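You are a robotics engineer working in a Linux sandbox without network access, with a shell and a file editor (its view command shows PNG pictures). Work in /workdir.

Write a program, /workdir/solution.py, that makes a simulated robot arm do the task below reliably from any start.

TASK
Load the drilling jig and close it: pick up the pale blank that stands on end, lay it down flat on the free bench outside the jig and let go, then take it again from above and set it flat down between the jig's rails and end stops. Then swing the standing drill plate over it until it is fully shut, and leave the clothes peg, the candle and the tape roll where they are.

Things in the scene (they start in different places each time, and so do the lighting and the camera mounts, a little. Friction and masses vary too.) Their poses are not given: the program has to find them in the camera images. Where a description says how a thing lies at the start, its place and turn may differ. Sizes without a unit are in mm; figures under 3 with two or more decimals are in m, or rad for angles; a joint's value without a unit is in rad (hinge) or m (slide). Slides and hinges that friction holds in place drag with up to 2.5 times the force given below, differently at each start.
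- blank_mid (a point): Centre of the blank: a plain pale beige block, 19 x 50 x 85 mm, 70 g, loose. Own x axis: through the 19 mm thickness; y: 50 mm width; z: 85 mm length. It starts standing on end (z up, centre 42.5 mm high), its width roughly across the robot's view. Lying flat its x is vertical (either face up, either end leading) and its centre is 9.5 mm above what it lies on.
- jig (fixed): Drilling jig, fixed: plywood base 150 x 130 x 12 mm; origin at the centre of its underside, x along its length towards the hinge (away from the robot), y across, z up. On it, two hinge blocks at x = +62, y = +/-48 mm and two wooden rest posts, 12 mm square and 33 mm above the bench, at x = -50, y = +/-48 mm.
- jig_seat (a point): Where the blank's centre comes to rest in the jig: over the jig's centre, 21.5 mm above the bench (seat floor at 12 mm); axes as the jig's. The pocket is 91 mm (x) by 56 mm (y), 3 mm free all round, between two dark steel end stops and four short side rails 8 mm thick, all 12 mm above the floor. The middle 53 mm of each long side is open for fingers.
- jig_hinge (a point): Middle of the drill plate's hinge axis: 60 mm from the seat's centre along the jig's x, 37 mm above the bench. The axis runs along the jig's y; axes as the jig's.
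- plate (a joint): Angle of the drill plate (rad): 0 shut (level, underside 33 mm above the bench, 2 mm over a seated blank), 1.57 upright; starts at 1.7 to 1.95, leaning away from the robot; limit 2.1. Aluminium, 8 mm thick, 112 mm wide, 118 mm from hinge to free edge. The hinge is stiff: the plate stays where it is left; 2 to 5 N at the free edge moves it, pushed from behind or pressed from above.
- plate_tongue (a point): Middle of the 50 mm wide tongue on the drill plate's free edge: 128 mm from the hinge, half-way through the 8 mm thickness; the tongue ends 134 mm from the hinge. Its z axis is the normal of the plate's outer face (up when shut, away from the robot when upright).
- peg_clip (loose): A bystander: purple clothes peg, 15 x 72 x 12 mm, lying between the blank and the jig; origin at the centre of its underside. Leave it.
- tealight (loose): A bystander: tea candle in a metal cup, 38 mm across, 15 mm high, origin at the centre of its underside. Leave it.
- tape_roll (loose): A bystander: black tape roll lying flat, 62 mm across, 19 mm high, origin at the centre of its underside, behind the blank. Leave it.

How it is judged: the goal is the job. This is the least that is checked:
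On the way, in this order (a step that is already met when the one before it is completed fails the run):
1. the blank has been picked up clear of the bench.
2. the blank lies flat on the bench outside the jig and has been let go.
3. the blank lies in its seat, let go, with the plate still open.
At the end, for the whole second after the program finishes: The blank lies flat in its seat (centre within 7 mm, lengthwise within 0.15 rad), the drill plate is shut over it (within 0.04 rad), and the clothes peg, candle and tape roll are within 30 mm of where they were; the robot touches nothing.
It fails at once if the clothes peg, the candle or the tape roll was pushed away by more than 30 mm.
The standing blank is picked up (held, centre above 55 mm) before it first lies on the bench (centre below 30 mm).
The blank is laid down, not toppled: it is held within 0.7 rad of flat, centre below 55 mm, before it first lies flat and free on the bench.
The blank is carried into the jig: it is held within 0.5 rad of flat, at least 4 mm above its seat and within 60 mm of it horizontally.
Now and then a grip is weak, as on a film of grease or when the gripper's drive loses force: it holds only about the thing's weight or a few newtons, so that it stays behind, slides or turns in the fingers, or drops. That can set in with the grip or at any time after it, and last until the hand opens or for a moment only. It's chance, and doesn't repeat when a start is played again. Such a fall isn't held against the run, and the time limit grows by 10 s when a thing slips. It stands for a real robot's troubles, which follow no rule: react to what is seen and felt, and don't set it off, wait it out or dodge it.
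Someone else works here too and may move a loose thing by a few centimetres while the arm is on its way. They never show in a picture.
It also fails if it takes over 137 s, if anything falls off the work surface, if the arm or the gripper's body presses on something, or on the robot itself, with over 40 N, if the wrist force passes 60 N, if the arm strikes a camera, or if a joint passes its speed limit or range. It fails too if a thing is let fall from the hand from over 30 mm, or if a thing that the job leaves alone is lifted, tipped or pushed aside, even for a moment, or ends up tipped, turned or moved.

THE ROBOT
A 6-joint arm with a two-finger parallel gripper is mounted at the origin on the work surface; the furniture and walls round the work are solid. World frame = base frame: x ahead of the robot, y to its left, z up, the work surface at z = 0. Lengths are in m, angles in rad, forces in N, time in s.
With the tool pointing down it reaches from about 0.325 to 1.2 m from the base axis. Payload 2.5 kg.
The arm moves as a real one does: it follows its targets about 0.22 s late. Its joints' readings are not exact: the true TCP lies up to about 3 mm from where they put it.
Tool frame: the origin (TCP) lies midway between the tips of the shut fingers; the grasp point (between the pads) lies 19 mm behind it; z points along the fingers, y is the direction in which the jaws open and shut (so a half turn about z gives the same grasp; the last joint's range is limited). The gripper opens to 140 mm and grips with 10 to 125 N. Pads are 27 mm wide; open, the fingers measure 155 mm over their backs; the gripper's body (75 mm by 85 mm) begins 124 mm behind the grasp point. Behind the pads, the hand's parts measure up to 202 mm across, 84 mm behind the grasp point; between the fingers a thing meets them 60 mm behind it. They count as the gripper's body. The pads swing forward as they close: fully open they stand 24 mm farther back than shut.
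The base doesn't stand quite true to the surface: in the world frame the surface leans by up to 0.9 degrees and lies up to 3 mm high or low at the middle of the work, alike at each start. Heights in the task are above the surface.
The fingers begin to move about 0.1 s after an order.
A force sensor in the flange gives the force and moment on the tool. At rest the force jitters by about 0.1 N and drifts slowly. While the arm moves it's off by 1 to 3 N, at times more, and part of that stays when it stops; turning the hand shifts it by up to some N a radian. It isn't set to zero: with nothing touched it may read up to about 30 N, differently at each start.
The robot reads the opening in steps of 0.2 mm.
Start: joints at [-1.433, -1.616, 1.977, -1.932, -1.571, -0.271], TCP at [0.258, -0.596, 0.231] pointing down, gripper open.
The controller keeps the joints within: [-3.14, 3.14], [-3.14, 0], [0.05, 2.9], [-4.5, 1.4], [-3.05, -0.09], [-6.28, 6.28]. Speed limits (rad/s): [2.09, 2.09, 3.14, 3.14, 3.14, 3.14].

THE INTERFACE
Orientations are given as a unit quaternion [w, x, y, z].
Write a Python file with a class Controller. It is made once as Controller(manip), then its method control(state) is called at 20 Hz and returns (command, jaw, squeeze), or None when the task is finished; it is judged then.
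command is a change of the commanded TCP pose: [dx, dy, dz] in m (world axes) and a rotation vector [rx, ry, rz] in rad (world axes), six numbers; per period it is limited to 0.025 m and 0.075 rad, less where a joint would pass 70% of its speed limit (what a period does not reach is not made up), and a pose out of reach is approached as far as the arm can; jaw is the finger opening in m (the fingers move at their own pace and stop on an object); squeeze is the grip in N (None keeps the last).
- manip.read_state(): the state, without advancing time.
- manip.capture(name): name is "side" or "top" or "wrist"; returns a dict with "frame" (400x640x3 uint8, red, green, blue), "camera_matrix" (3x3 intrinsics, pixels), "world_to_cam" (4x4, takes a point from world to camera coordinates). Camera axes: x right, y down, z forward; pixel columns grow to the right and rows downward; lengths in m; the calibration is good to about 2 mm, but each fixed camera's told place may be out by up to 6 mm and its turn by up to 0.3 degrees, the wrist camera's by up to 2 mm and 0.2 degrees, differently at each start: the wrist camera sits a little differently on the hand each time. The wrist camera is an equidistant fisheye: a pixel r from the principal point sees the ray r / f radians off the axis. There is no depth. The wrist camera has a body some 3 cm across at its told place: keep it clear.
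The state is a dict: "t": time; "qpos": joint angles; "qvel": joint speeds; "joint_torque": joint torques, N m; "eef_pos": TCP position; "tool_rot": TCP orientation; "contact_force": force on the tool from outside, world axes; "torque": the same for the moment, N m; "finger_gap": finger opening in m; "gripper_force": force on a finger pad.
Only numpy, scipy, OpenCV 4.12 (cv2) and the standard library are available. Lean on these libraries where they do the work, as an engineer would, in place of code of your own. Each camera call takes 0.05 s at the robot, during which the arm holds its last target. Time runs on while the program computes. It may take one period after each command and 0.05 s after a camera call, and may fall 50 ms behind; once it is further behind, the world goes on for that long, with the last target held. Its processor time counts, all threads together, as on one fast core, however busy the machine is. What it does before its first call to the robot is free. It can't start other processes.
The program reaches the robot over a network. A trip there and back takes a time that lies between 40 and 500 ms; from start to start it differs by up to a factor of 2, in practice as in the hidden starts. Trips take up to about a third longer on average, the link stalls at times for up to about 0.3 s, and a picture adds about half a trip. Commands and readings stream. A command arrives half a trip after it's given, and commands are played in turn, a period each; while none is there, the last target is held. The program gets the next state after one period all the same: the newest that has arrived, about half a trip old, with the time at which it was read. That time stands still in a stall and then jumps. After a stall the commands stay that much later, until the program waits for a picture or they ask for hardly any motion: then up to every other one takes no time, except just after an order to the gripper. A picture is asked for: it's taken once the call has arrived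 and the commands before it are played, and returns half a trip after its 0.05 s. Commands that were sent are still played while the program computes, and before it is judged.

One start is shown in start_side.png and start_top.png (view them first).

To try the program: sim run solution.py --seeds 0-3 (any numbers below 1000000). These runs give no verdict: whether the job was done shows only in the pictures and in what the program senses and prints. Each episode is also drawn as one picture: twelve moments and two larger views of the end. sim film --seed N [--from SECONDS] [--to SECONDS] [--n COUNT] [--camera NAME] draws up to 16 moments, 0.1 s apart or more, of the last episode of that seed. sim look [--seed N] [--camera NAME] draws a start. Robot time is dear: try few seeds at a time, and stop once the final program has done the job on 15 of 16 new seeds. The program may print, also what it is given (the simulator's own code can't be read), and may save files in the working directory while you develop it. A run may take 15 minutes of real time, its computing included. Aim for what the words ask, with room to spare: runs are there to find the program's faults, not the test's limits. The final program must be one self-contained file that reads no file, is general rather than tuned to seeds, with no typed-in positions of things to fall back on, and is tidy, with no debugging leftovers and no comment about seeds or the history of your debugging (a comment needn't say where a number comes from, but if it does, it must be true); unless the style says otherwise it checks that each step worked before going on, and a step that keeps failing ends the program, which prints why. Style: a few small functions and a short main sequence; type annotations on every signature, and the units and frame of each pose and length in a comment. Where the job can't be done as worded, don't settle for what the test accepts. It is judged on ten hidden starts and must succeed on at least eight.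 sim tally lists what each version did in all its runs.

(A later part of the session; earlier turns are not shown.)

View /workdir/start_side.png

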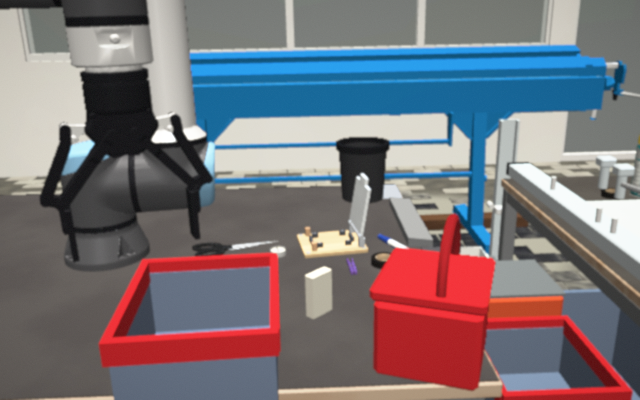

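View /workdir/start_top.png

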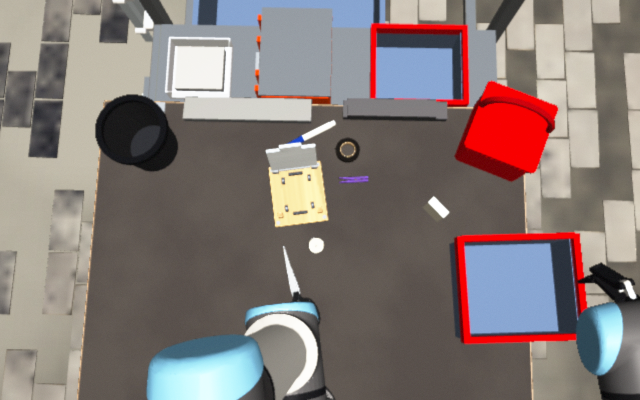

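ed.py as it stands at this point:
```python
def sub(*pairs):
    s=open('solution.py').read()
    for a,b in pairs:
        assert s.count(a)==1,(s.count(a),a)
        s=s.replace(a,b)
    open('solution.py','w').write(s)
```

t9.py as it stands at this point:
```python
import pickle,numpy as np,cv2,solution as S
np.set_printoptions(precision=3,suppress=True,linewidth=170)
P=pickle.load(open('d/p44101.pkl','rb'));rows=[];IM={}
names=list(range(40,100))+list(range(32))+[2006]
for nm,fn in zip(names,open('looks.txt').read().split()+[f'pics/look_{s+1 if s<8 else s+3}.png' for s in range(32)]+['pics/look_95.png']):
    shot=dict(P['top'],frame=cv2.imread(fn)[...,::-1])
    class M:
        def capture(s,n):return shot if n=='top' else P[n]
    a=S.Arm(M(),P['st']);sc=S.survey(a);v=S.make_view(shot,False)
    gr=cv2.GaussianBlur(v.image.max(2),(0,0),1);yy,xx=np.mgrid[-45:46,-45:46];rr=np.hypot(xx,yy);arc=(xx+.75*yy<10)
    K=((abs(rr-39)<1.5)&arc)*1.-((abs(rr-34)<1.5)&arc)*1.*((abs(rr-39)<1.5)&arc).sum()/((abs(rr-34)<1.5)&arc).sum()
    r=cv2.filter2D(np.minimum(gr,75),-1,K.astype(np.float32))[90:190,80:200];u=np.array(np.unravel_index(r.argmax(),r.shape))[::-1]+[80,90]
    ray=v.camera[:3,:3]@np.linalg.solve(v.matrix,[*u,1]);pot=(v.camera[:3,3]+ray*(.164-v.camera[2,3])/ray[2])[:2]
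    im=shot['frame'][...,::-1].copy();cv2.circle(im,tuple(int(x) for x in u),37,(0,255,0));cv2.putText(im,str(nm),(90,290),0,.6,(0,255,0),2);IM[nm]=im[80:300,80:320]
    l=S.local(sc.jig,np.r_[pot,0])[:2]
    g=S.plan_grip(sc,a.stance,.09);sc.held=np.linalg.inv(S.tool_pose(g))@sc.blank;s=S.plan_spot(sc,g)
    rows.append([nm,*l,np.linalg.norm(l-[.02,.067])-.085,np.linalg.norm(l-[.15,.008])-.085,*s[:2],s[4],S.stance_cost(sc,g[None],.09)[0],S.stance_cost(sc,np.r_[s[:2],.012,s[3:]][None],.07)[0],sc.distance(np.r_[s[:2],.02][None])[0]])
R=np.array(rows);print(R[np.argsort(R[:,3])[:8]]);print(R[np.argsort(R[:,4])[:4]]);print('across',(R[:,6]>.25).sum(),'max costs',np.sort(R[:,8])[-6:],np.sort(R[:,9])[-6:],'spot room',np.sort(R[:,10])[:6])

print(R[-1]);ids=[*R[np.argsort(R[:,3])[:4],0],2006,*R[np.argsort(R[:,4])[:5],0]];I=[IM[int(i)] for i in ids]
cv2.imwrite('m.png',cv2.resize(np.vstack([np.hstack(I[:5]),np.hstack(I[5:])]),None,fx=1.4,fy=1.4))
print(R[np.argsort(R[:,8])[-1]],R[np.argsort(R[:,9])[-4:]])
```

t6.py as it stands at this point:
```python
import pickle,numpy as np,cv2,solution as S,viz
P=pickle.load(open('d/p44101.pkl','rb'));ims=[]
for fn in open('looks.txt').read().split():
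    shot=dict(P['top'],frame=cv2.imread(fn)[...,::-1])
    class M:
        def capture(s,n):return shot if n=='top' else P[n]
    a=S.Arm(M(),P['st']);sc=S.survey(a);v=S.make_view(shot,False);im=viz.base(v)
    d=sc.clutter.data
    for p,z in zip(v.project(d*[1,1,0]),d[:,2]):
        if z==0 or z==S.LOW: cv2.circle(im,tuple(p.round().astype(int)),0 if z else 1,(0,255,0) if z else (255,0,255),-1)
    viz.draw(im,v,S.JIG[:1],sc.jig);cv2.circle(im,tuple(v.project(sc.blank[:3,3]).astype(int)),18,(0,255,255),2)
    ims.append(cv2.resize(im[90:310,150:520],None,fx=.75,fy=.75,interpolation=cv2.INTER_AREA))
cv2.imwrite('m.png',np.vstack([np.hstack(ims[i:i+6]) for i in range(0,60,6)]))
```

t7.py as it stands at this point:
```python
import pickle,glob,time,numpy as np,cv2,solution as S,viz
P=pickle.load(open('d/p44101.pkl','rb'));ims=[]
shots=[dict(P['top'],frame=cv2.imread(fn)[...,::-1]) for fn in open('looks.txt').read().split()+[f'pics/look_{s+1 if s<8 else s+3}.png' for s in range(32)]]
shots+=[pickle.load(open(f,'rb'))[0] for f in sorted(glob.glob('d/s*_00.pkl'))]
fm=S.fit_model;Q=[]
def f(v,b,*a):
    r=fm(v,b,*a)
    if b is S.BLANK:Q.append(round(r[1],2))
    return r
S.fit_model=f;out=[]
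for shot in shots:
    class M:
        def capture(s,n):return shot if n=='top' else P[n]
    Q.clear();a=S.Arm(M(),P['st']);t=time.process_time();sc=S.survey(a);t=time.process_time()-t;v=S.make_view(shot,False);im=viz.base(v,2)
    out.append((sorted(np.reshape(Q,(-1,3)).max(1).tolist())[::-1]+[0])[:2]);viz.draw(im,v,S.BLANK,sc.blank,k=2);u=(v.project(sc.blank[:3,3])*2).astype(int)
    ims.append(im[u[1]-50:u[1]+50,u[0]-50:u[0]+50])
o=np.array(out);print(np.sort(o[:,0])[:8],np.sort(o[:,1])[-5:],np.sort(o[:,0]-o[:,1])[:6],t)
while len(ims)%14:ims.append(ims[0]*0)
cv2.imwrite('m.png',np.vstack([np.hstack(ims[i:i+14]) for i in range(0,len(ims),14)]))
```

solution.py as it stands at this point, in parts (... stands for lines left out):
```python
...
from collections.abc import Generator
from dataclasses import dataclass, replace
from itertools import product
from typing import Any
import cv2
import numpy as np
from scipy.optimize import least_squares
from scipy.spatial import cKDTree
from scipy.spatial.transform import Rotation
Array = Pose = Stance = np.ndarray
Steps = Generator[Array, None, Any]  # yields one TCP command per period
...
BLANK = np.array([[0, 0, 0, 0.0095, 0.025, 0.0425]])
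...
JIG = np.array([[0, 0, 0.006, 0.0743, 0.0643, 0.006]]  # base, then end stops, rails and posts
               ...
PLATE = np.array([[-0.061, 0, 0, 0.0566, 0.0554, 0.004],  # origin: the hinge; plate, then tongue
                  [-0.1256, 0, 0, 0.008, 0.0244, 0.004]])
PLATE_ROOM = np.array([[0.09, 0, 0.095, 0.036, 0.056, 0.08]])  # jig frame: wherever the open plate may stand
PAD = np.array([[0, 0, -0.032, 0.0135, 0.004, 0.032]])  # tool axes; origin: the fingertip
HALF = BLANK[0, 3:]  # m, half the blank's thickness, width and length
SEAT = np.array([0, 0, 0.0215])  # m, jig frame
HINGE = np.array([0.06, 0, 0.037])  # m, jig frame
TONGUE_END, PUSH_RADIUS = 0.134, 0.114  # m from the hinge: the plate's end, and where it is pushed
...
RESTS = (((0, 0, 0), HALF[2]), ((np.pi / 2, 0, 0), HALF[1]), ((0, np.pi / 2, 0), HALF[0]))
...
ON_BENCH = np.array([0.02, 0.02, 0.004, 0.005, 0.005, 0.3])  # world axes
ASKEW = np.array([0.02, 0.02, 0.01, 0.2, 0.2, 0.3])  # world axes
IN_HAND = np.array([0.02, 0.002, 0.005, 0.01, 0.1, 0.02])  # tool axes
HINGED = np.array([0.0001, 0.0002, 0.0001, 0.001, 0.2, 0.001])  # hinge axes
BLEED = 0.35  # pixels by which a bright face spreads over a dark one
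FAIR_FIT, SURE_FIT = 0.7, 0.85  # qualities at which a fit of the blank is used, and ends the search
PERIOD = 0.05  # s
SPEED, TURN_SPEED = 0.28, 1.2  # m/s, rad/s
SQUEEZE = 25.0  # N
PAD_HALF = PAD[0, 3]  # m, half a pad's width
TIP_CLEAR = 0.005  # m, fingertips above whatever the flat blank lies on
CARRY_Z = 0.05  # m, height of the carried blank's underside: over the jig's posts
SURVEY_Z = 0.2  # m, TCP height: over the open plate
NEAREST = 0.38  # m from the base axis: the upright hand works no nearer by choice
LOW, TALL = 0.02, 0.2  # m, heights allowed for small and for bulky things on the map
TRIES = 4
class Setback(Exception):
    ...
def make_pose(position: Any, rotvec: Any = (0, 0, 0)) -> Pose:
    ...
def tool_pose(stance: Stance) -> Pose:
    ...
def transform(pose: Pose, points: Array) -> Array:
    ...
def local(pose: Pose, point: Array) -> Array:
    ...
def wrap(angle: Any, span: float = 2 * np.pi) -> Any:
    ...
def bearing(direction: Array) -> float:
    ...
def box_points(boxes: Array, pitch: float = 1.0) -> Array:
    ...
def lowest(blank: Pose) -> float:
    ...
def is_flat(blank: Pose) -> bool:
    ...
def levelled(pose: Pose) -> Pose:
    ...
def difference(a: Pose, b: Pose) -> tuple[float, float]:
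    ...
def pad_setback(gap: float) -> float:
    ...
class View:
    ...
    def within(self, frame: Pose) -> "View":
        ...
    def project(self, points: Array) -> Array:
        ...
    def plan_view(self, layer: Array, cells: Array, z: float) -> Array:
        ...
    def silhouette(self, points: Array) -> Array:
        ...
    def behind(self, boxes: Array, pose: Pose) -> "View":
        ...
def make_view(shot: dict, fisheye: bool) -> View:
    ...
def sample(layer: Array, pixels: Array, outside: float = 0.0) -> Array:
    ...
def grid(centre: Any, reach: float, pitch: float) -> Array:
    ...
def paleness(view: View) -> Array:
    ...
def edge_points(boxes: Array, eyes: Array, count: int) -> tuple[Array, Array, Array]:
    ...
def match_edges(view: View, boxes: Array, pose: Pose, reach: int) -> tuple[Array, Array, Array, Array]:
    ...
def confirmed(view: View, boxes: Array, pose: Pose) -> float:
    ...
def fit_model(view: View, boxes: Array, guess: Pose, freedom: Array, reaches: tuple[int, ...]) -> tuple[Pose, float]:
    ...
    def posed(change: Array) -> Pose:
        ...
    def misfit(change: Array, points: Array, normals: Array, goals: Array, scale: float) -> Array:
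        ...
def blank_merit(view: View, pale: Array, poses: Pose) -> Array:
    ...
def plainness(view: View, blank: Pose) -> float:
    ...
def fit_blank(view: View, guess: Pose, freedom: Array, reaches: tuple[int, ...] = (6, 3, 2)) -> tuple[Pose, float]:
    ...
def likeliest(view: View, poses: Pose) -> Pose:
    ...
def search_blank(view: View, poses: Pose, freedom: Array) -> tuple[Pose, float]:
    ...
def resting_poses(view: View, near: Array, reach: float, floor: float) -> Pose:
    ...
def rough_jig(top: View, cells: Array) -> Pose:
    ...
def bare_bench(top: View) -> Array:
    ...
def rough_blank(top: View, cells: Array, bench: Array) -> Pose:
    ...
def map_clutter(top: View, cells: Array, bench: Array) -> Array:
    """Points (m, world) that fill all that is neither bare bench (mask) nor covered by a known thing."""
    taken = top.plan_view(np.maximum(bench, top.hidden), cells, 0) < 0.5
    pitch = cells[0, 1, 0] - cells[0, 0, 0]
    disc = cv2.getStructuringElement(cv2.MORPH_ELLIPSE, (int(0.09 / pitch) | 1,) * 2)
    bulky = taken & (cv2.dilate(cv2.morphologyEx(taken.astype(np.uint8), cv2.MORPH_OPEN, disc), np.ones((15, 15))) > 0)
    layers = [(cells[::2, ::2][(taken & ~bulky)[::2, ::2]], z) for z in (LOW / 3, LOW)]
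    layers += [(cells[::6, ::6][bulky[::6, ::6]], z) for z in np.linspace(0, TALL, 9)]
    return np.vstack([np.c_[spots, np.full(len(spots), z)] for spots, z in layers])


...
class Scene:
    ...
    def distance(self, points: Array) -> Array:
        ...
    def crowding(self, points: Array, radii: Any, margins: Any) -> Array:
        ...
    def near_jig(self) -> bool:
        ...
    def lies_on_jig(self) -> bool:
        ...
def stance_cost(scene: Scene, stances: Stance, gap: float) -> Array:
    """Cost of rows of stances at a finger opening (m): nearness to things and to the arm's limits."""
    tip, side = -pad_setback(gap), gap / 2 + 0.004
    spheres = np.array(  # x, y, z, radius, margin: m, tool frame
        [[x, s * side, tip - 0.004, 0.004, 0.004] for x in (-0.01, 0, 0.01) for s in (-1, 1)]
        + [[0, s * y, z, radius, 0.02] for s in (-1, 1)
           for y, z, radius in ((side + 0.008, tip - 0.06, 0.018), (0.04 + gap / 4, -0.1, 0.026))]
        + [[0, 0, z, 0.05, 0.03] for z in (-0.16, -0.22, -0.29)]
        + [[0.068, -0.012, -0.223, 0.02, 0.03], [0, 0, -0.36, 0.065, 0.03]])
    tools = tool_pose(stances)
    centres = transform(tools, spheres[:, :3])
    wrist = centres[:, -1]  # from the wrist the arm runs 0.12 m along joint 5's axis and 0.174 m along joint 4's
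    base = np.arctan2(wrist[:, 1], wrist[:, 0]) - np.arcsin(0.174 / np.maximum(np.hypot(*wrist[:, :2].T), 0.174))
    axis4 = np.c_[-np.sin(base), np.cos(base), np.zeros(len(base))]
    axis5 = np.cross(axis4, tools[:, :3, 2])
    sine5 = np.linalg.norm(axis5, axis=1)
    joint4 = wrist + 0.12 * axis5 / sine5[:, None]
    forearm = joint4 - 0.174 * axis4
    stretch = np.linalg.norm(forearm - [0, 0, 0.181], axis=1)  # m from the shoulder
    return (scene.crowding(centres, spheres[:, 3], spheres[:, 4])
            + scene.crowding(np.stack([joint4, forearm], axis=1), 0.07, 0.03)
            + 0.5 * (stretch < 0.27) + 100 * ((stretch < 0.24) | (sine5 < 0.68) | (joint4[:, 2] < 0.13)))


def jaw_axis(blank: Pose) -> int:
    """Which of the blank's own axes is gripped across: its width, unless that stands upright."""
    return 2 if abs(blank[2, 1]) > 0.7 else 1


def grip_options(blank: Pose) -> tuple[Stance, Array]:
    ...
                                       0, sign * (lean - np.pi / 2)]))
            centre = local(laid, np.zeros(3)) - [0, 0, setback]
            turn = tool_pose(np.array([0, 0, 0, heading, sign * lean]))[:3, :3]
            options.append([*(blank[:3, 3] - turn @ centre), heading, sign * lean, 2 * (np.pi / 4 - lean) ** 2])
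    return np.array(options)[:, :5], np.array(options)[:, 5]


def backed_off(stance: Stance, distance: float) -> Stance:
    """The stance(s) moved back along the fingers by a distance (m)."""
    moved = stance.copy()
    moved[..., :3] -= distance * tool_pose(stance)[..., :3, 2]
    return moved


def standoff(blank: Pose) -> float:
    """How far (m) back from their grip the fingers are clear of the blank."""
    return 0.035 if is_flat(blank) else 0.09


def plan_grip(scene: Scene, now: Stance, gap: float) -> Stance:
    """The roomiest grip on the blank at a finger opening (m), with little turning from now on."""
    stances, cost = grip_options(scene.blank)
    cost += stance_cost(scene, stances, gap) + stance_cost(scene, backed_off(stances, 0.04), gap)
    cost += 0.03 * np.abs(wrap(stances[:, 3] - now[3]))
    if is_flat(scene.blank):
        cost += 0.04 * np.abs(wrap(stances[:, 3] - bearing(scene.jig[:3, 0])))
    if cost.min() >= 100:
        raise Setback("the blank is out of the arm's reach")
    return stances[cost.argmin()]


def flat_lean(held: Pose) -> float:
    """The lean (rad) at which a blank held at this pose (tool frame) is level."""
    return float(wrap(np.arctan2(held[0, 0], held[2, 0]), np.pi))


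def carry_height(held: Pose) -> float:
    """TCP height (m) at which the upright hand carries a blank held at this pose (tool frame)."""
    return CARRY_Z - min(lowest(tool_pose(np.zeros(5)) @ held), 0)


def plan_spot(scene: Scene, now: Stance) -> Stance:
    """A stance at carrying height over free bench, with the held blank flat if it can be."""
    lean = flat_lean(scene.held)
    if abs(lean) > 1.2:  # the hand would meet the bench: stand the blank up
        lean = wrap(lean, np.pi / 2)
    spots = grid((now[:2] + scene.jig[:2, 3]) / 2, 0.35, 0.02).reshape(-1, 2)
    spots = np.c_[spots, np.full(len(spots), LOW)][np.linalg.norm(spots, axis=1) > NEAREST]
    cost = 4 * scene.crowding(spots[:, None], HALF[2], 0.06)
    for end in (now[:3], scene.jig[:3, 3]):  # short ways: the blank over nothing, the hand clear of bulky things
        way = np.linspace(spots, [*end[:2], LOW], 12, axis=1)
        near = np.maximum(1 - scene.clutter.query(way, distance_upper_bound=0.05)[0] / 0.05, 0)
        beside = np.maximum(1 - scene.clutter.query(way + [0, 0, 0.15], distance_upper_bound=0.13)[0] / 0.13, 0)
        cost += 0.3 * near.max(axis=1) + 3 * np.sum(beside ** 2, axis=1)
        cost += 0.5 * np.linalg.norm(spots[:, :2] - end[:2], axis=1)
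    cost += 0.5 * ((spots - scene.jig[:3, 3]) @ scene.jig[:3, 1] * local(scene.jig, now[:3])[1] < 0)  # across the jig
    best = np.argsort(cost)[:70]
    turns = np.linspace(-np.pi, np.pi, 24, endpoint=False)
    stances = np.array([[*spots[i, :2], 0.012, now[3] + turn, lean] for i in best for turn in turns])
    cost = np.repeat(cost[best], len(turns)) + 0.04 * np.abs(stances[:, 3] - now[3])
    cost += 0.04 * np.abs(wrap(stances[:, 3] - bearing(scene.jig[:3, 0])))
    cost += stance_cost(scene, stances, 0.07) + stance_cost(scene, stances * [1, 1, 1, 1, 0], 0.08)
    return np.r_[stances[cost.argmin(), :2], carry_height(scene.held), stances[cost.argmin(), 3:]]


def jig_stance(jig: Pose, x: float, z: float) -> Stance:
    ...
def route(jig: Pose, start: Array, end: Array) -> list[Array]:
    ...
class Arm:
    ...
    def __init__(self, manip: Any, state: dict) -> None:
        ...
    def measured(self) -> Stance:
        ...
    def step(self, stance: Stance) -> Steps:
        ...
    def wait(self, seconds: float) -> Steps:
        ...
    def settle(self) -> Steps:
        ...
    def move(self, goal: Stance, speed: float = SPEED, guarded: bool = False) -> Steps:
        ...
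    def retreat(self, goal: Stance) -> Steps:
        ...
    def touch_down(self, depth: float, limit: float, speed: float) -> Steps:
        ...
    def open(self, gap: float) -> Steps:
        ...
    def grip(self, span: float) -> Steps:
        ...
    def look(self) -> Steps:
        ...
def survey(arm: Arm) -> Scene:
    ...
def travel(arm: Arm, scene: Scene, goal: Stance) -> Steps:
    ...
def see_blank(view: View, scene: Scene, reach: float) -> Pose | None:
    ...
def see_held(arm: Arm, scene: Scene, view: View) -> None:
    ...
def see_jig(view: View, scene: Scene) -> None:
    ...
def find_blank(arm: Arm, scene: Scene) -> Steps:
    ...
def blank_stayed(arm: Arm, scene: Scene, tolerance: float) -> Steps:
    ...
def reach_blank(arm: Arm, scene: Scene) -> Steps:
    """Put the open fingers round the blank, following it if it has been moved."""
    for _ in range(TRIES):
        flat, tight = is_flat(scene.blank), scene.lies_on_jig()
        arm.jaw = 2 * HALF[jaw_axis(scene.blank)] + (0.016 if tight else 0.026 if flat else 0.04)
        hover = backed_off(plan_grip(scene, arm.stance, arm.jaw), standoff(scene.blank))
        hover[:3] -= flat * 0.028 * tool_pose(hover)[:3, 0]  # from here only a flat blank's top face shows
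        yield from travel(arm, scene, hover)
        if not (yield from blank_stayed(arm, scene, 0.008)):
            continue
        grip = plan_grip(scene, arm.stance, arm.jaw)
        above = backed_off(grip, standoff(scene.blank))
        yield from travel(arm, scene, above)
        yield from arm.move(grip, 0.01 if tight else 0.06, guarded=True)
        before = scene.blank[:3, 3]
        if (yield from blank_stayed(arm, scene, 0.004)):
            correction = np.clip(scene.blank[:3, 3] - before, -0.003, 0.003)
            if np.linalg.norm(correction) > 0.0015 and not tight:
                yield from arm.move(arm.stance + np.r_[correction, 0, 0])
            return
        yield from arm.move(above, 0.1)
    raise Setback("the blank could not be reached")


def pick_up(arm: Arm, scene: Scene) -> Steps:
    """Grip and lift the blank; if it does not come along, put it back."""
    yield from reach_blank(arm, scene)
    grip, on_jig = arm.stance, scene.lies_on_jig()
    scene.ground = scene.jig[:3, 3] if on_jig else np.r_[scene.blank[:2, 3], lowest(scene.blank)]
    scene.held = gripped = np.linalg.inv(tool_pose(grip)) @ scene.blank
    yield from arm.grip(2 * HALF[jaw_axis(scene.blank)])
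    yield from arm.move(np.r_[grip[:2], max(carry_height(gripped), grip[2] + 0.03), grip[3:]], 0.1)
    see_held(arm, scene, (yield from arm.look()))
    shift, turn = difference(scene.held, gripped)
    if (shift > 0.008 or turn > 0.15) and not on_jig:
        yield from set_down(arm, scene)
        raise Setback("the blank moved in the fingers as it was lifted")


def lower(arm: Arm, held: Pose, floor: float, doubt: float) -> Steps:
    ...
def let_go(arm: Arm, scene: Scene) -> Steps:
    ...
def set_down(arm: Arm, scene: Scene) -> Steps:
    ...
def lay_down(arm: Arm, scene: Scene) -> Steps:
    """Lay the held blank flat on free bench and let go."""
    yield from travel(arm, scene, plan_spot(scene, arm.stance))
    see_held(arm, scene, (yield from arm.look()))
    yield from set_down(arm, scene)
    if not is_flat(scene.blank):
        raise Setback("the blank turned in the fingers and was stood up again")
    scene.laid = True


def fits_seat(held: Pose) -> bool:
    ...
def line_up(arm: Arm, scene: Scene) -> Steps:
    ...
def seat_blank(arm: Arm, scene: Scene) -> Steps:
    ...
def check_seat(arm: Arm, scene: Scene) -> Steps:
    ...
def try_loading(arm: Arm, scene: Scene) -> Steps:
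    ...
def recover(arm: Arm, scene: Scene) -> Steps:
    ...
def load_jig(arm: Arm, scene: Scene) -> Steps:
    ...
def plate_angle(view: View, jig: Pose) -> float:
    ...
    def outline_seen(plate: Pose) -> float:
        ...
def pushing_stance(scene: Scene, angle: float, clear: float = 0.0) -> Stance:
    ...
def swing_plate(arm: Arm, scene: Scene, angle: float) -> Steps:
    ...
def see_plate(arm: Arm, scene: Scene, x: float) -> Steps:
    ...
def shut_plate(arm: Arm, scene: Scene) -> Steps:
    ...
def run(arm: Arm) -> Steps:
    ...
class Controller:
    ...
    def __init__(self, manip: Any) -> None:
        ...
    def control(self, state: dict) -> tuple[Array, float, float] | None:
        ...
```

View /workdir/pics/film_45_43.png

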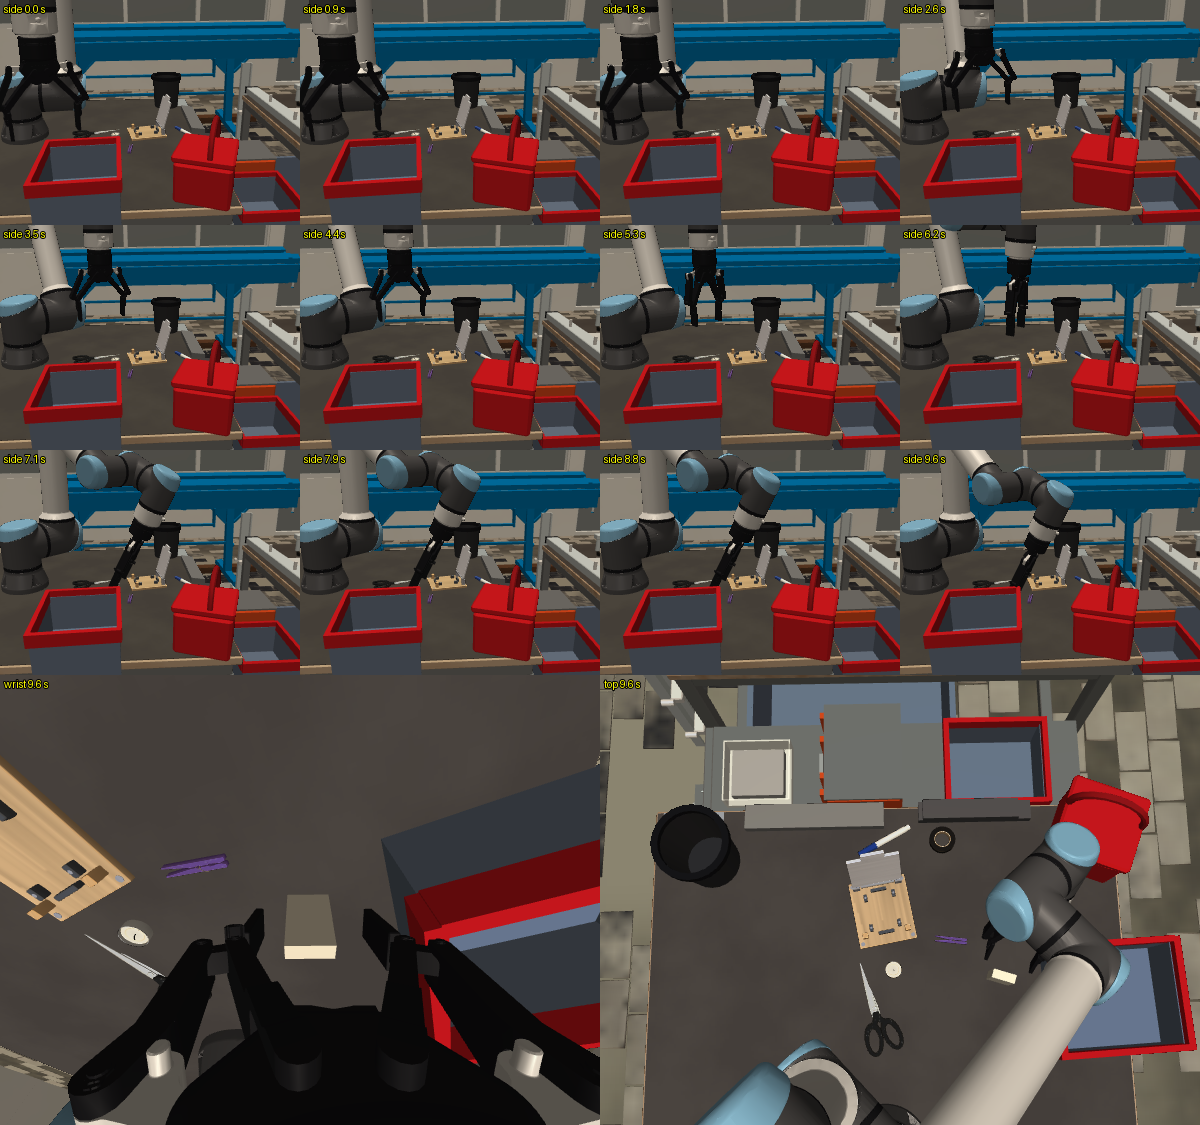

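```bash
cd /workdir; python3 - <<'E'
from ed import sub
s=open('solution.py').read()
def part(a,b): return s[s.index(a):s.index(b)]
sub((part('def jaw_axis(','def backed_off('),'''def grip_options(blank: Pose, axis: int) -> tuple[Stance, Array]:
    """Stances that grip the blank across one of its own axes, and a cost for each.

    A flat blank is taken from above. An upright one is taken with a lean, so that a quarter turn
    about the jaw axis lays it flat with the pads just clear of the bench. Where there is no room
    to lean, it is pinched across its thickness from above, to be stood somewhere roomier first.
    """
    setback = pad_setback(2 * HALF[axis])
    options = []
    for heading in bearing(blank[:3, axis]) + np.array([-0.5, 0.5]) * np.pi:
        if is_flat(blank):
            ahead = np.array([np.cos(heading), np.sin(heading), 0])
            for shift, rise in product((0, -0.01, 0.01, -0.02, 0.02), (0, 0.004, 0.008)):
                tcp = blank[:3, 3] + shift * ahead + [0, 0, TIP_CLEAR + rise - setback - HALF[0]]
                options.append([*tcp, heading, 0, 15 * abs(shift) + 150 * rise])
        elif axis == 0:
            options.append([*blank[:2, 3], 2 * blank[2, 3] - lowest(blank) - 0.025, heading, 0, 0.6])
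        else:
            for sign, lean in product((-1, 1), np.radians([45, 40, 35, 30, 25])):
                laid = tool_pose(np.array([-sign * 0.01, 0, TIP_CLEAR + PAD_HALF * np.cos(lean) - HALF[0],
                                           0, sign * (lean - np.pi / 2)]))
                centre = local(laid, np.zeros(3)) - [0, 0, setback]
                turn = tool_pose(np.array([0, 0, 0, heading, sign * lean]))[:3, :3]
                options.append([*(blank[:3, 3] - turn @ centre), heading, sign * lean, 2 * (np.pi / 4 - lean) ** 2])
    return np.array(options)[:, :5], np.array(options)[:, 5]


'''),
(part('def plan_grip(','def carry_height('),'''def plan_grip(scene: Scene, now: Stance) -> tuple[Stance, float, float]:
    """The roomiest grip with little turning from now on: its stance, the width gripped and the opening (m)."""
    flat = is_flat(scene.blank)
    level_axis = 2 if abs(scene.blank[2, 1]) > 0.7 else 1
    room = 0.016 if scene.lies_on_jig() else 0.026 if flat else 0.04
    grips = []
    for axis in [level_axis] if flat else [level_axis, 0]:
        span = 2 * HALF[axis]
        stances, cost = grip_options(scene.blank, axis)
        cost += stance_cost(scene, stances, span + room) + stance_cost(scene, backed_off(stances, 0.04), span + room)
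        cost += 0.03 * np.abs(wrap(stances[:, 3] - now[3]))
        cost += 0.04 * flat * np.abs(wrap(stances[:, 3] - bearing(scene.jig[:3, 0])))
        grips.append((cost.min(), stances[cost.argmin()], span))
    cost, stance, span = min(grips, key=lambda grip: grip[0])
    if cost >= 100:
        raise Setback("the blank is out of the arm's reach")
    return stance, span, span + room


def flat_lean(held: Pose) -> float:
    """The lean (rad) at which a blank held at this pose (tool frame) lies flat, or if pinched, on its side."""
    axis = 1 if abs(held[1, 0]) > 0.7 else 0
    return float(wrap(np.arctan2(held[0, axis], held[2, axis]), np.pi))


'''),
('''following it if it has been moved."""''','''following it if it has been moved; returns its width there (m)."""'''),
('''        arm.jaw = 2 * HALF[jaw_axis(scene.blank)] + (0.016 if tight else 0.026 if flat else 0.04)
        hover = backed_off(plan_grip(scene, arm.stance, arm.jaw), standoff(scene.blank))
''','''        grip, _, arm.jaw = plan_grip(scene, arm.stance)
        hover = backed_off(grip, standoff(scene.blank))
'''),
("        grip = plan_grip(scene, arm.stance, arm.jaw)\n","        grip, span, arm.jaw = plan_grip(scene, arm.stance)\n"),
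('''np.r_[correction, 0, 0])
            return
''','''np.r_[correction, 0, 0])
            return span
'''),
("    yield from reach_blank(arm, scene)\n","    span = yield from reach_blank(arm, scene)\n"),
("arm.grip(2 * HALF[jaw_axis(scene.blank)])","arm.grip(span)"),
('''"""Lay the held blank flat on free bench and let go."""''','''"""Lay the held blank flat on free bench and let go; stand it there if the grip does not allow that."""'''),
('''    if not is_flat(scene.blank):
        raise Setback("the blank turned in the fingers and was stood up again")
    scene.laid = True
''','''    scene.laid |= is_flat(scene.blank)
'''),
('''    layers += [(cells[::6, ::6][bulky[::6, ::6]], z) for z in np.linspace(0, TALL, 9)]
''','''    rim = bulky & (cv2.erode(bulky.astype(np.uint8), np.ones((5, 5))) == 0)
    walls = np.vstack([cells[::6, ::6][bulky[::6, ::6]], cells[::2, ::2][rim[::2, ::2]]])
    layers += [(walls, z) for z in np.linspace(0, TALL, 9)]
'''))
s=open('t9.py').read()
s=s.replace("g=S.plan_grip(sc,a.stance,.09)","g,sp,gap=S.plan_grip(sc,a.stance);sp<.03 and print('pinch',nm,g)").replace("g[None],.09","g[None],gap")
open('t9.py','w').write(s)
E
OMP_NUM_THREADS=1 python3 t9.py | grep -a "pinch\|across"; cat solution.py dbg.py > dev.py; sim run dev.py --seeds 43 | cut -c1-170
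```

```text
pinch 43 [ 0.382 -0.248  0.06   1.281  0.   ]
pinch 57 [ 0.497 -0.303  0.06   1.266  0.   ]
across 2 max costs [0.012 0.018 0.02  0.047 0.076 0.095] [0.222 0.268 0.472 0.527 0.716 0.873] spot room [0.091 0.091 0.093 0.095 0.095 0.095]
seed 43: ran (98.45 s, 2.01 s of it while the program computed)
  peaks (forces smoothed over 0.04 s; joint_speed as a share of its limit): {'wrist_N': 26.35, 'joint_speed': 0.4}
  printed:
    3.8 see_blank #1 ('[ 357.2077 -262.0922   44.7027] up=[ 0. -0.  1.] yaw=-1.890', 1.0, 1.0) cpu0.02
    7.0 see_blank #2 ('[ 354.7503 -261.8289   45.9544] up=[0. 0. 1.] yaw=-1.884', 1.0, 1.0) cpu0.02
    11.1 see_blank #3 ('[ 354.7786 -260.7893   42.1234] up=[0.    0.001 1.   ] yaw=-1.880', 1.0, 1.0) cpu0.02
    14.0 see_held #4 (array([ 0.    ,  0.    , 18.3414]), -1.57, 0.45, 1.0) cpu0.37
    14.0 plan_spot #4 [ 0.3439 -0.1799  0.1109  0.2105  0.0008] cpu0.20
    17.1 see_held #5 (array([ 0.    ,  0.    , 18.3414]), -1.57, 0.5, 1.0) cpu0.25
    22.7 lower (-0.00020418988025531354, np.float64(-0.00039991085972953394))
    28.1 see_blank #6 ('[ 347.7015 -178.8411   41.4532] up=[-0.  0.  1.] yaw=-2.934', 1.0, 1.0) cpu0.02
    32.2 see_blank #7 ('[ 347.3653 -178.4645   40.4194] up=[0. 0. 1.] yaw=-2.935', 1.0, 1.0) cpu0.03
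    34.8 see_held #8 (array([11.1965, -0.2513, -6.7   ]), 1.135, 0.93, 1.0) cpu0.02
    34.8 plan_spot #8 [ 0.3211 -0.2223  0.0858 -3.1957  1.1348] cpu0.24
    42.1 see_held #9 (array([11.1965, -0.2513, -6.7   ]), 1.135, 0.89, 1.0) cpu0.02
    49.2 lower (-0.004403952003538552, np.float64(-0.0020875778530618505))
    56.3 see_blank #10 ('[ 329.2822 -221.5049    5.6106] up=[-1.    -0.     0.001] yaw=1.523', 1.0, 1.0) cpu0.03
    59.0 see_blank #11 ('[ 329.3158 -221.6225    5.1228] up=[-1.    -0.     0.002] yaw=1.521', 1.0, 1.0) cpu0.03
    61.5 see_held #12 (array([-0.2516,  0.6421, -5.0898]), -0.014, 0.98, 1.0) cpu0.02
    63.7 see_held #13 (array([-0.2516,  0.6421, -5.0898]), -0.014, 1.0, 1.0) cpu0.02
    63.7 see_jig #13 ('[510.6573  -2.9582  -3.6557] up=[-0.005 -0.001  1.   ] yaw=1.742', 0.88) cpu0.09
    66.8 see_held #14 (array([-0.2516,  0.6421, -5.0898]), -0.014, 0.98, 1.0) cpu0.02
    66.8 see_jig #14 ('[510.7462  -2.8248  -3.0935] up=[-0.002 -0.002  1.   ] yaw=1.742', 0.85) cpu0.10
    72.8 lower (0.008312846720677584, np.float64(0.008906486347399436))
    75.6 see_blank #15 ('[511.0276  -2.9878  20.5884] up=[-1.  0. -0.] yaw=1.745', 0.9, 1.0) cpu0.04
    75.6 see_jig #15 ('[510.6919  -2.7762  -3.6456] up=[-0.007  0.     1.   ] yaw=1.742', 0.85) cpu0.12
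    75.6 check_seat (True, array([ 0.1315, -0.255 , 24.2355]), (0.0027505086165535817, 0.007068581029136445))
    78.9 plate_angle #16 (1.8303291681370786, 0.6987951807228916) cpu0.55
    93.0 swing_plate [-0.0395 -0.0004  0.0415]
    96.6 plate_angle #17 (0.0036237596169803607, 0.7925925925925926) cpu0.56
    Done: the blank is seated and the plate is shut.
    d/r6358.pkl
seed 43 drawn, picture: /workdir/pics/film_46_43.png
1 run
```

```bash
cd /workdir; cat > t10.py <<'E'
import pickle,numpy as np,cv2,solution as S
np.set_printoptions(precision=3,suppress=True,linewidth=170)
P=pickle.load(open('d/p44101.pkl','rb'))
names=list(range(40,100))+list(range(32))
cr=S.Scene.crowding;W=[]
def crowd(s,p,r,m):
    if len(p)==1:
        c=(s.distance(p)-r)[0];i=np.argmin(c/m);W.append((round(c[i]*1000),p[0,i],s.clutter.data[s.clutter.query(p[0,i])[1]]))
    return cr(s,p,r,m)
S.Scene.crowding=crowd
for nm,fn in zip(names,open('looks.txt').read().split()+[f'pics/look_{s+1 if s<8 else s+3}.png' for s in range(32)]):
    shot=dict(P['top'],frame=cv2.imread(fn)[...,::-1])
    class M:
        def capture(s,n):return shot if n=='top' else P[n]
    a=S.Arm(M(),P['st']);sc=S.survey(a);g,sp,gap=S.plan_grip(sc,a.stance);sc.held=np.linalg.inv(S.tool_pose(g))@sc.blank;s=S.plan_spot(sc,g)
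    W.clear();c=S.stance_cost(sc,np.r_[s[:2],.012,s[3:]][None],.07)[0]
    if c>.15:print(nm,round(c,2),s,min(W,key=lambda w:w[0]))
E
OMP_NUM_THREADS=1 python3 t10.py
```

```text
58 0.87 [ 0.508  0.056  0.085 -4.189  1.134] (9, array([ 0.671, -0.227,  0.164]), array([ 0.74 , -0.25 ,  0.175]))
64 0.53 [ 0.532 -0.288  0.085 -4.872  1.134] (10, array([ 0.574, -0.387,  0.054]), array([ 0.605, -0.405,  0.05 ]))
80 0.47 [ 0.474 -0.1    0.084  1.738  1.047] (11, array([ 0.526, -0.407,  0.192]), array([ 0.6  , -0.425,  0.2  ]))
86 0.22 [ 0.395 -0.22   0.085 -2.589  1.134] (16, array([ 0.673, -0.048,  0.164]), array([ 0.74 , -0.005,  0.175]))
24 0.27 [ 0.401 -0.227  0.085 -2.555  1.134] (14, array([ 0.673, -0.047,  0.164]), array([ 0.74 , -0.005,  0.175]))
28 0.72 [ 0.539 -0.105  0.084  1.632  1.047] (7, array([ 0.558, -0.417,  0.192]), array([ 0.49, -0.44,  0.2 ]))
```

```bash
cd /workdir; python3 - <<'E'
from ed import sub
sub(("[[0.068, -0.012, -0.223, 0.02, 0.03], [0, 0, -0.36, 0.065, 0.03]])","[[0.068, -0.012, -0.223, 0.028, 0.03], [0, 0, -0.36, 0.065, 0.03]])  # the camera and the wrist"),("np.argsort(cost)[:70]","np.argsort(cost)[:120]"))
E
OMP_NUM_THREADS=1 python3 t10.py; awk 'length>120{print FNR": "length}' solution.py; python3 - <<'E'
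import ast,re
s=open('solution.py').read();t=ast.parse(s)
for n in ast.walk(t):
    if isinstance(n,ast.FunctionDef):
        if n.returns is None or any(a.annotation is None and a.arg!='self' for a in n.args.args): print('untyped',n.name)
        if len(re.findall(r'\b'+n.name+r'\b',s))<2: print('unused',n.name)
for c in re.findall(r'\b[A-Z_]{3,}\b',s):
    if s.count(c)<2: print('const',c)
E
sim run solution.py --seeds 3000-3005
```

```text
58 0.87 [ 0.508  0.056  0.085 -4.189  1.134] (9, array([ 0.671, -0.227,  0.164]), array([ 0.74 , -0.25 ,  0.175]))
64 0.53 [ 0.532 -0.288  0.085 -4.872  1.134] (10, array([ 0.574, -0.387,  0.054]), array([ 0.605, -0.405,  0.05 ]))
28 0.17 [ 0.419 -0.105  0.084 -2.295  1.047] (18, array([0.625, 0.128, 0.192]), array([0.705, 0.15 , 0.2  ]))
29 0.18 [ 0.347 -0.164  0.085 -2.418  1.134] (17, array([ 0.512, -0.002,  0.045]), array([ 0.51, -0.04,  0.02]))
unused control
const RGB
const INTER_LINEAR
const MORPH_ELLIPSE
seed 3000: ran (66.89 s, 1.11 s of it while the program computed)
  peaks (forces smoothed over 0.04 s; joint_speed as a share of its limit): {'wrist_N': 18.87, 'joint_speed': 0.42}; upsets: ['blank was moved 17 mm at 2.6 s']
  printed:
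    Done: the blank is seated and the plate is shut.
seed 3001: ran (73.49 s, 1.31 s of it while the program computed)
  peaks (forces smoothed over 0.04 s; joint_speed as a share of its limit): {'wrist_N': 22.4, 'joint_speed': 0.42}
  printed:
    Done: the blank is seated and the plate is shut.
seed 3002: ran (74.2 s, 1.39 s of it while the program computed)
  peaks (forces smoothed over 0.04 s; joint_speed as a share of its limit): {'wrist_N': 28.6, 'joint_speed': 0.44}
  printed:
    Done: the blank is seated and the plate is shut.
seed 3003: ran (73.03 s, 1.52 s of it while the program computed)
  peaks (forces smoothed over 0.04 s; joint_speed as a share of its limit): {'wrist_N': 26.15, 'joint_speed': 0.51}
  printed:
    Done: the blank is seated and the plate is shut.
seed 3004: ran (82.66 s, 1.36 s of it while the program computed)
  peaks (forces smoothed over 0.04 s; joint_speed as a share of its limit): {'wrist_N': 20.4, 'joint_speed': 0.5}
  printed:
    36.0 s: the blank slipped out of the fingers
    Done: the blank is seated and the plate is shut.
seed 3005: ran (72.5 s, 1.27 s of it while the program computed)
  peaks (forces smoothed over 0.04 s; joint_speed as a share of its limit): {'wrist_N': 21.27, 'joint_speed': 0.47}; upsets: ['blank was moved 35 mm at 7.3 s']
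  printed:
    Done: the blank is seated and the plate is shut.
seed 3000 drawn, picture: /workdir/pics/film_52_3000.png
seed 3001 drawn, picture: /workdir/pics/film_52_3001.png
seed 3002 drawn, picture: /workdir/pics/film_52_3002.png
seed 3003 drawn, picture: /workdir/pics/film_52_3003.png
seed 3004 drawn, picture: /workdir/pics/film_52_3004.png
seed 3005 drawn, picture: /workdir/pics/film_52_3005.png
6 run
```

```bash
cd /workdir; sim run solution.py --seeds 3006-3010
```

```text
seed 3006: ran (79.36 s, 2.23 s of it while the program computed)
  peaks (forces smoothed over 0.04 s; joint_speed as a share of its limit): {'wrist_N': 27.85, 'joint_speed': 0.57}; upsets: ['blank was moved 27 mm at 7.4 s']
  printed:
    Done: the blank is seated and the plate is shut.
seed 3007: ran (79.61 s, 1.51 s of it while the program computed)
  peaks (forces smoothed over 0.04 s; joint_speed as a share of its limit): {'wrist_N': 25.53, 'joint_speed': 0.45}; upsets: ['blank was moved 22 mm at 6.7 s']
  printed:
    Done: the blank is seated and the plate is shut.
seed 3008: ran (72.77 s, 1.62 s of it while the program computed)
  peaks (forces smoothed over 0.04 s; joint_speed as a share of its limit): {'wrist_N': 22.66, 'joint_speed': 0.4}; upsets: ['blank was moved 26 mm at 6.8 s']
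  printed:
    Done: the blank is seated and the plate is shut.
seed 3009: ran (76.2 s, 1.7 s of it while the program computed)
  peaks (forces smoothed over 0.04 s; joint_speed as a share of its limit): {'wrist_N': 29.35, 'joint_speed': 0.57}; upsets: ['blank was moved 21 mm at 3.7 s']
  printed:
    Done: the blank is seated and the plate is shut.
seed 3010: ran (74.32 s, 1.49 s of it while the program computed)
  peaks (forces smoothed over 0.04 s; joint_speed as a share of its limit): {'wrist_N': 22.16, 'joint_speed': 0.43}; upsets: ['blank was moved 18 mm at 3.4 s']
  printed:
    Done: the blank is seated and the plate is shut.
seed 3006 drawn, picture: /workdir/pics/film_57_3006.png
seed 3007 drawn, picture: /workdir/pics/film_57_3007.png
seed 3008 drawn, picture: /workdir/pics/film_57_3008.png
seed 3009 drawn, picture: /workdir/pics/film_57_3009.png
seed 3010 drawn, picture: /workdir/pics/film_57_3010.png
5 run
```

```bash
cd /workdir; sim run solution.py --seeds 3011-3015; sim tally | tail -12; python3 - <<'E'
import cv2,glob,numpy as np
I=[]
for s in range(3000,3016):
    f=cv2.imread(glob.glob(f'pics/film_*_{s}.png')[0]);a=cv2.resize(f[675:1000,100:500],None,fx=1,fy=1);cv2.putText(a,str(s),(5,20),0,.7,(0,255,0),2);I.append(a)
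cv2.imwrite('m.png',np.vstack([np.hstack(I[i:i+4]) for i in range(0,16,4)]))
E
```

View /workdir/m.png

```text
seed 3011: ran (78.42 s, 2.62 s of it while the program computed)
  peaks (forces smoothed over 0.04 s; joint_speed as a share of its limit): {'wrist_N': 27.31, 'joint_speed': 0.47}; upsets: ['blank was moved 27 mm at 2.7 s']
  printed:
    Done: the blank is seated and the plate is shut.
seed 3012: ran (95.06 s, 2.12 s of it while the program computed)
  peaks (forces smoothed over 0.04 s; joint_speed as a share of its limit): {'wrist_N': 21.62, 'joint_speed': 0.56}
  printed:
    Done: the blank is seated and the plate is shut.
seed 3013: ran (115.13 s, 1.49 s of it while the program computed)
  peaks (forces smoothed over 0.04 s; joint_speed as a share of its limit): {'wrist_N': 19.38, 'joint_speed': 0.38}
  printed:
    33.9 s: the jig is not seen clearly
    58.0 s: the jig is not seen clearly
    77.5 s: the jig is not seen clearly
    95.4 s: the jig is not seen clearly
    113.2 s: the jig is not seen clearly
    Stopped: the blank could not be loaded.
seed 3014: ran (70.62 s, 2.17 s of it while the program computed)
  peaks (forces smoothed over 0.04 s; joint_speed as a share of its limit): {'wrist_N': 16.89, 'joint_speed': 0.43}; upsets: ['blank was moved 22 mm at 2.8 s']
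  printed:
    Done: the blank is seated and the plate is shut.
seed 3015: ran (70.85 s, 1.39 s of it while the program computed)
  peaks (forces smoothed over 0.04 s; joint_speed as a share of its limit): {'wrist_N': 24.96, 'joint_speed': 0.47}; upsets: ['blank was moved 17 mm at 2.9 s']
  printed:
    Done: the blank is seated and the plate is shut.
seed 3011 drawn, picture: /workdir/pics/film_62_3011.png
seed 3012 drawn, picture: /workdir/pics/film_62_3012.png
seed 3013 drawn, picture: /workdir/pics/film_62_3013.png
seed 3014 drawn, picture: /workdir/pics/film_62_3014.png
seed 3015 drawn, picture: /workdir/pics/film_62_3015.png
5 run
version 8, dev.py: 1 runs, on seeds 3; peak wrist force 14 N, highest fall 11 mm, largest shift of a thing to be left alone 0 mm
version 9, dev.py: 1 runs, on seeds 5; peak wrist force 33 N, highest fall 9 mm, largest shift of a thing to be left alone 0 mm
version 10, dev.py: 1 runs, on seeds 3; peak wrist force 26 N, highest fall 11 mm, largest shift of a thing to be left alone 0 mm
version 11, dev.py: 1 runs, on seeds 6; peak wrist force 23 N, highest fall 9 mm, largest shift of a thing to be left alone 0 mm
version 12, solution.py: 4 runs, on seeds 49,52,67,75; peak wrist force 32 N, highest fall 0 mm, largest shift of a thing to be left alone 0 mm
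version 13, dev.py: 1 runs, on seeds 52; peak wrist force 2 N, highest fall 0 mm, largest shift of a thing to be left alone 0 mm
version 14, solution.py: 5 runs, on seeds 52,1000-1003; peak wrist force 30 N, highest fall 0 mm, largest shift of a thing to be left alone 0 mm
version 15, dev.py: 1 runs, on seeds 1003; peak wrist force 25 N, highest fall 0 mm, largest shift of a thing to be left alone 0 mm
version 16, solution.py: 11 runs, on seeds 2000-2010; peak wrist force 44 N, highest fall 0 mm, largest shift of a thing to be left alone 0 mm
version 17, solution.py: 3 runs, on seeds 43,48,2006; peak wrist force 44 N, highest fall 0 mm, largest shift of a thing to be left alone 0 mm
version 18, dev.py: 1 runs, on seeds 43; peak wrist force 26 N, highest fall 0 mm, largest shift of a thing to be left alone 0 mm
version 19, solution.py as it stands: 16 runs, on seeds 3000-3015; peak wrist force 29 N, highest fall 0 mm, largest shift of a thing to be left alone 0 mm
```

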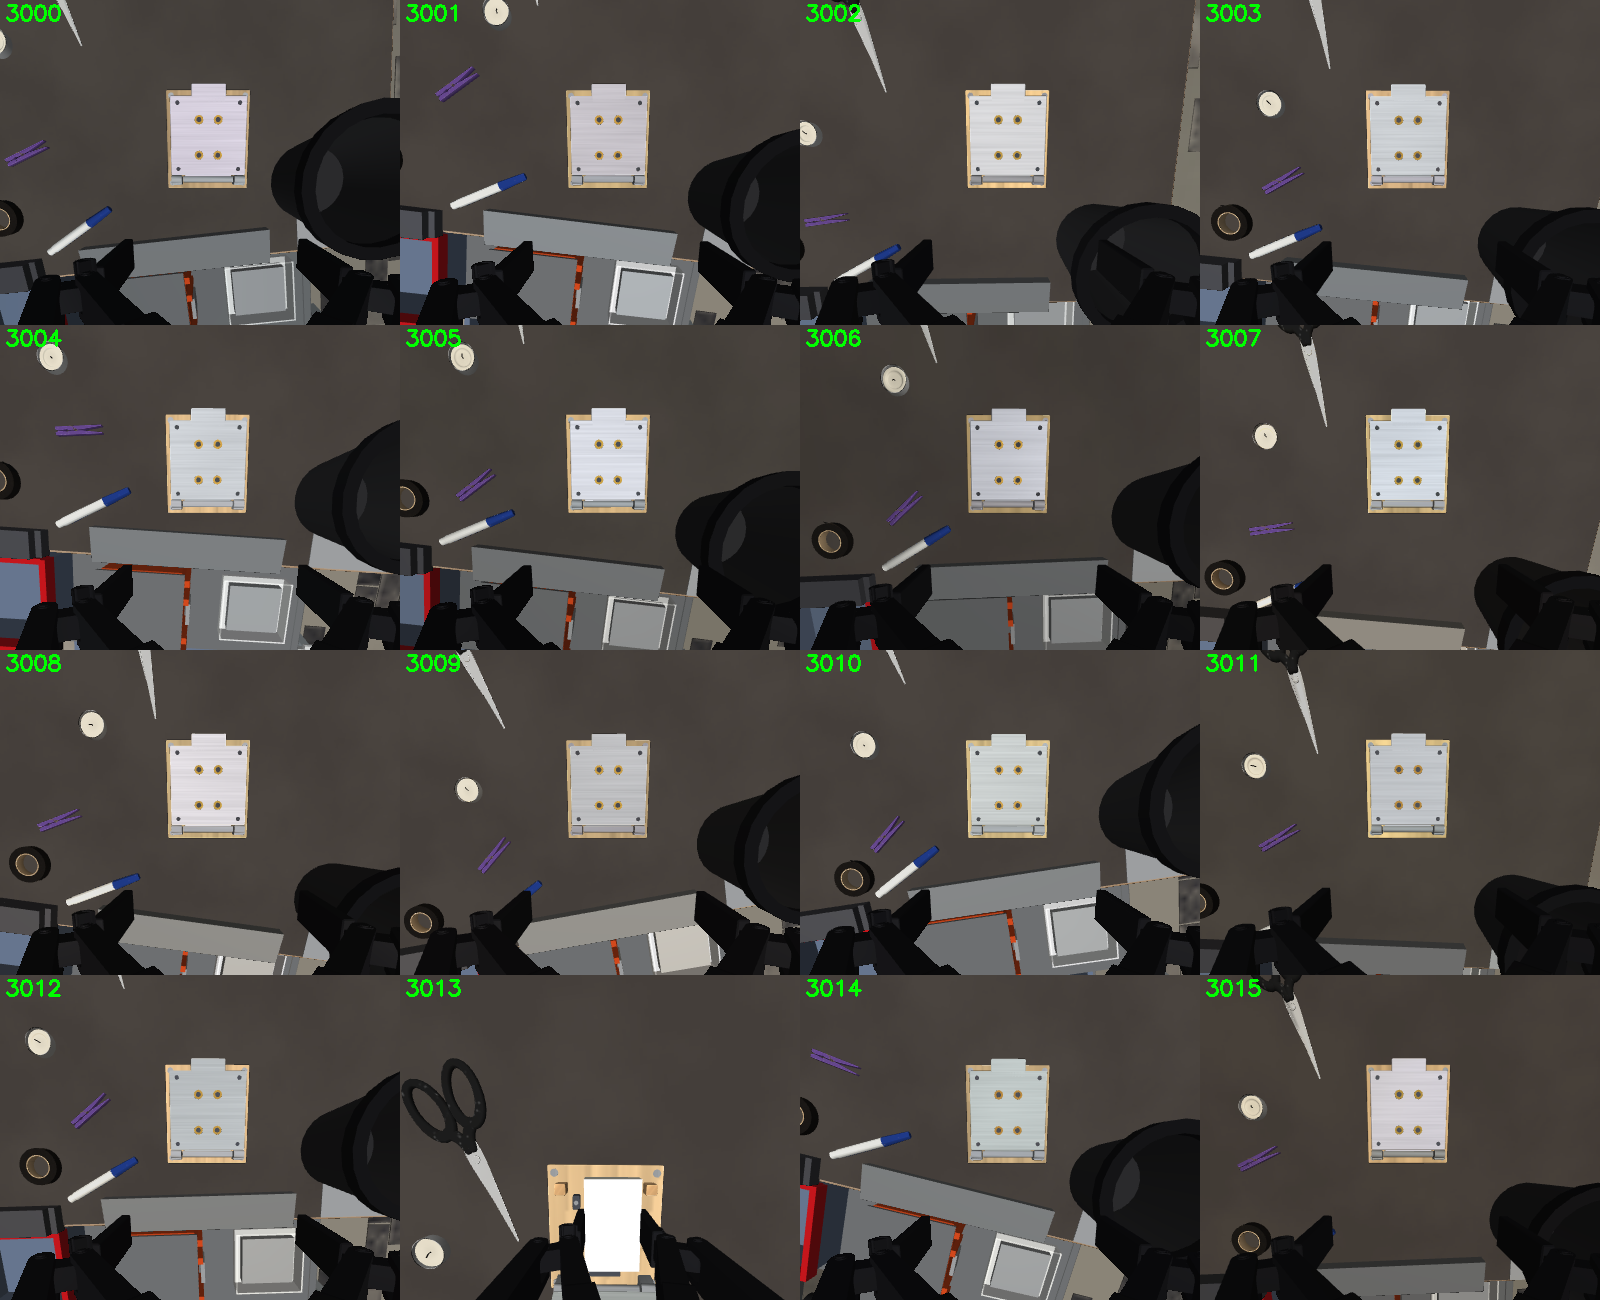

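```bash
cd /workdir; rm -rf d __pycache__ t[0-9]*.py dbg.py dev.py ed.py inj.py pk.py probe.py rep.py show.py viz.py looks.txt m.png m[0-9].png side.png top.png; ls; wc -l solution.py; sim tally | tail -1
```

```text
pics
solution.py
start_side.png
start_top.png
1052 solution.py
version 19, solution.py as it stands: 16 runs, on seeds 3000-3015; peak wrist force 29 N, highest fall 0 mm, largest shift of a thing to be left alone 0 mm
```

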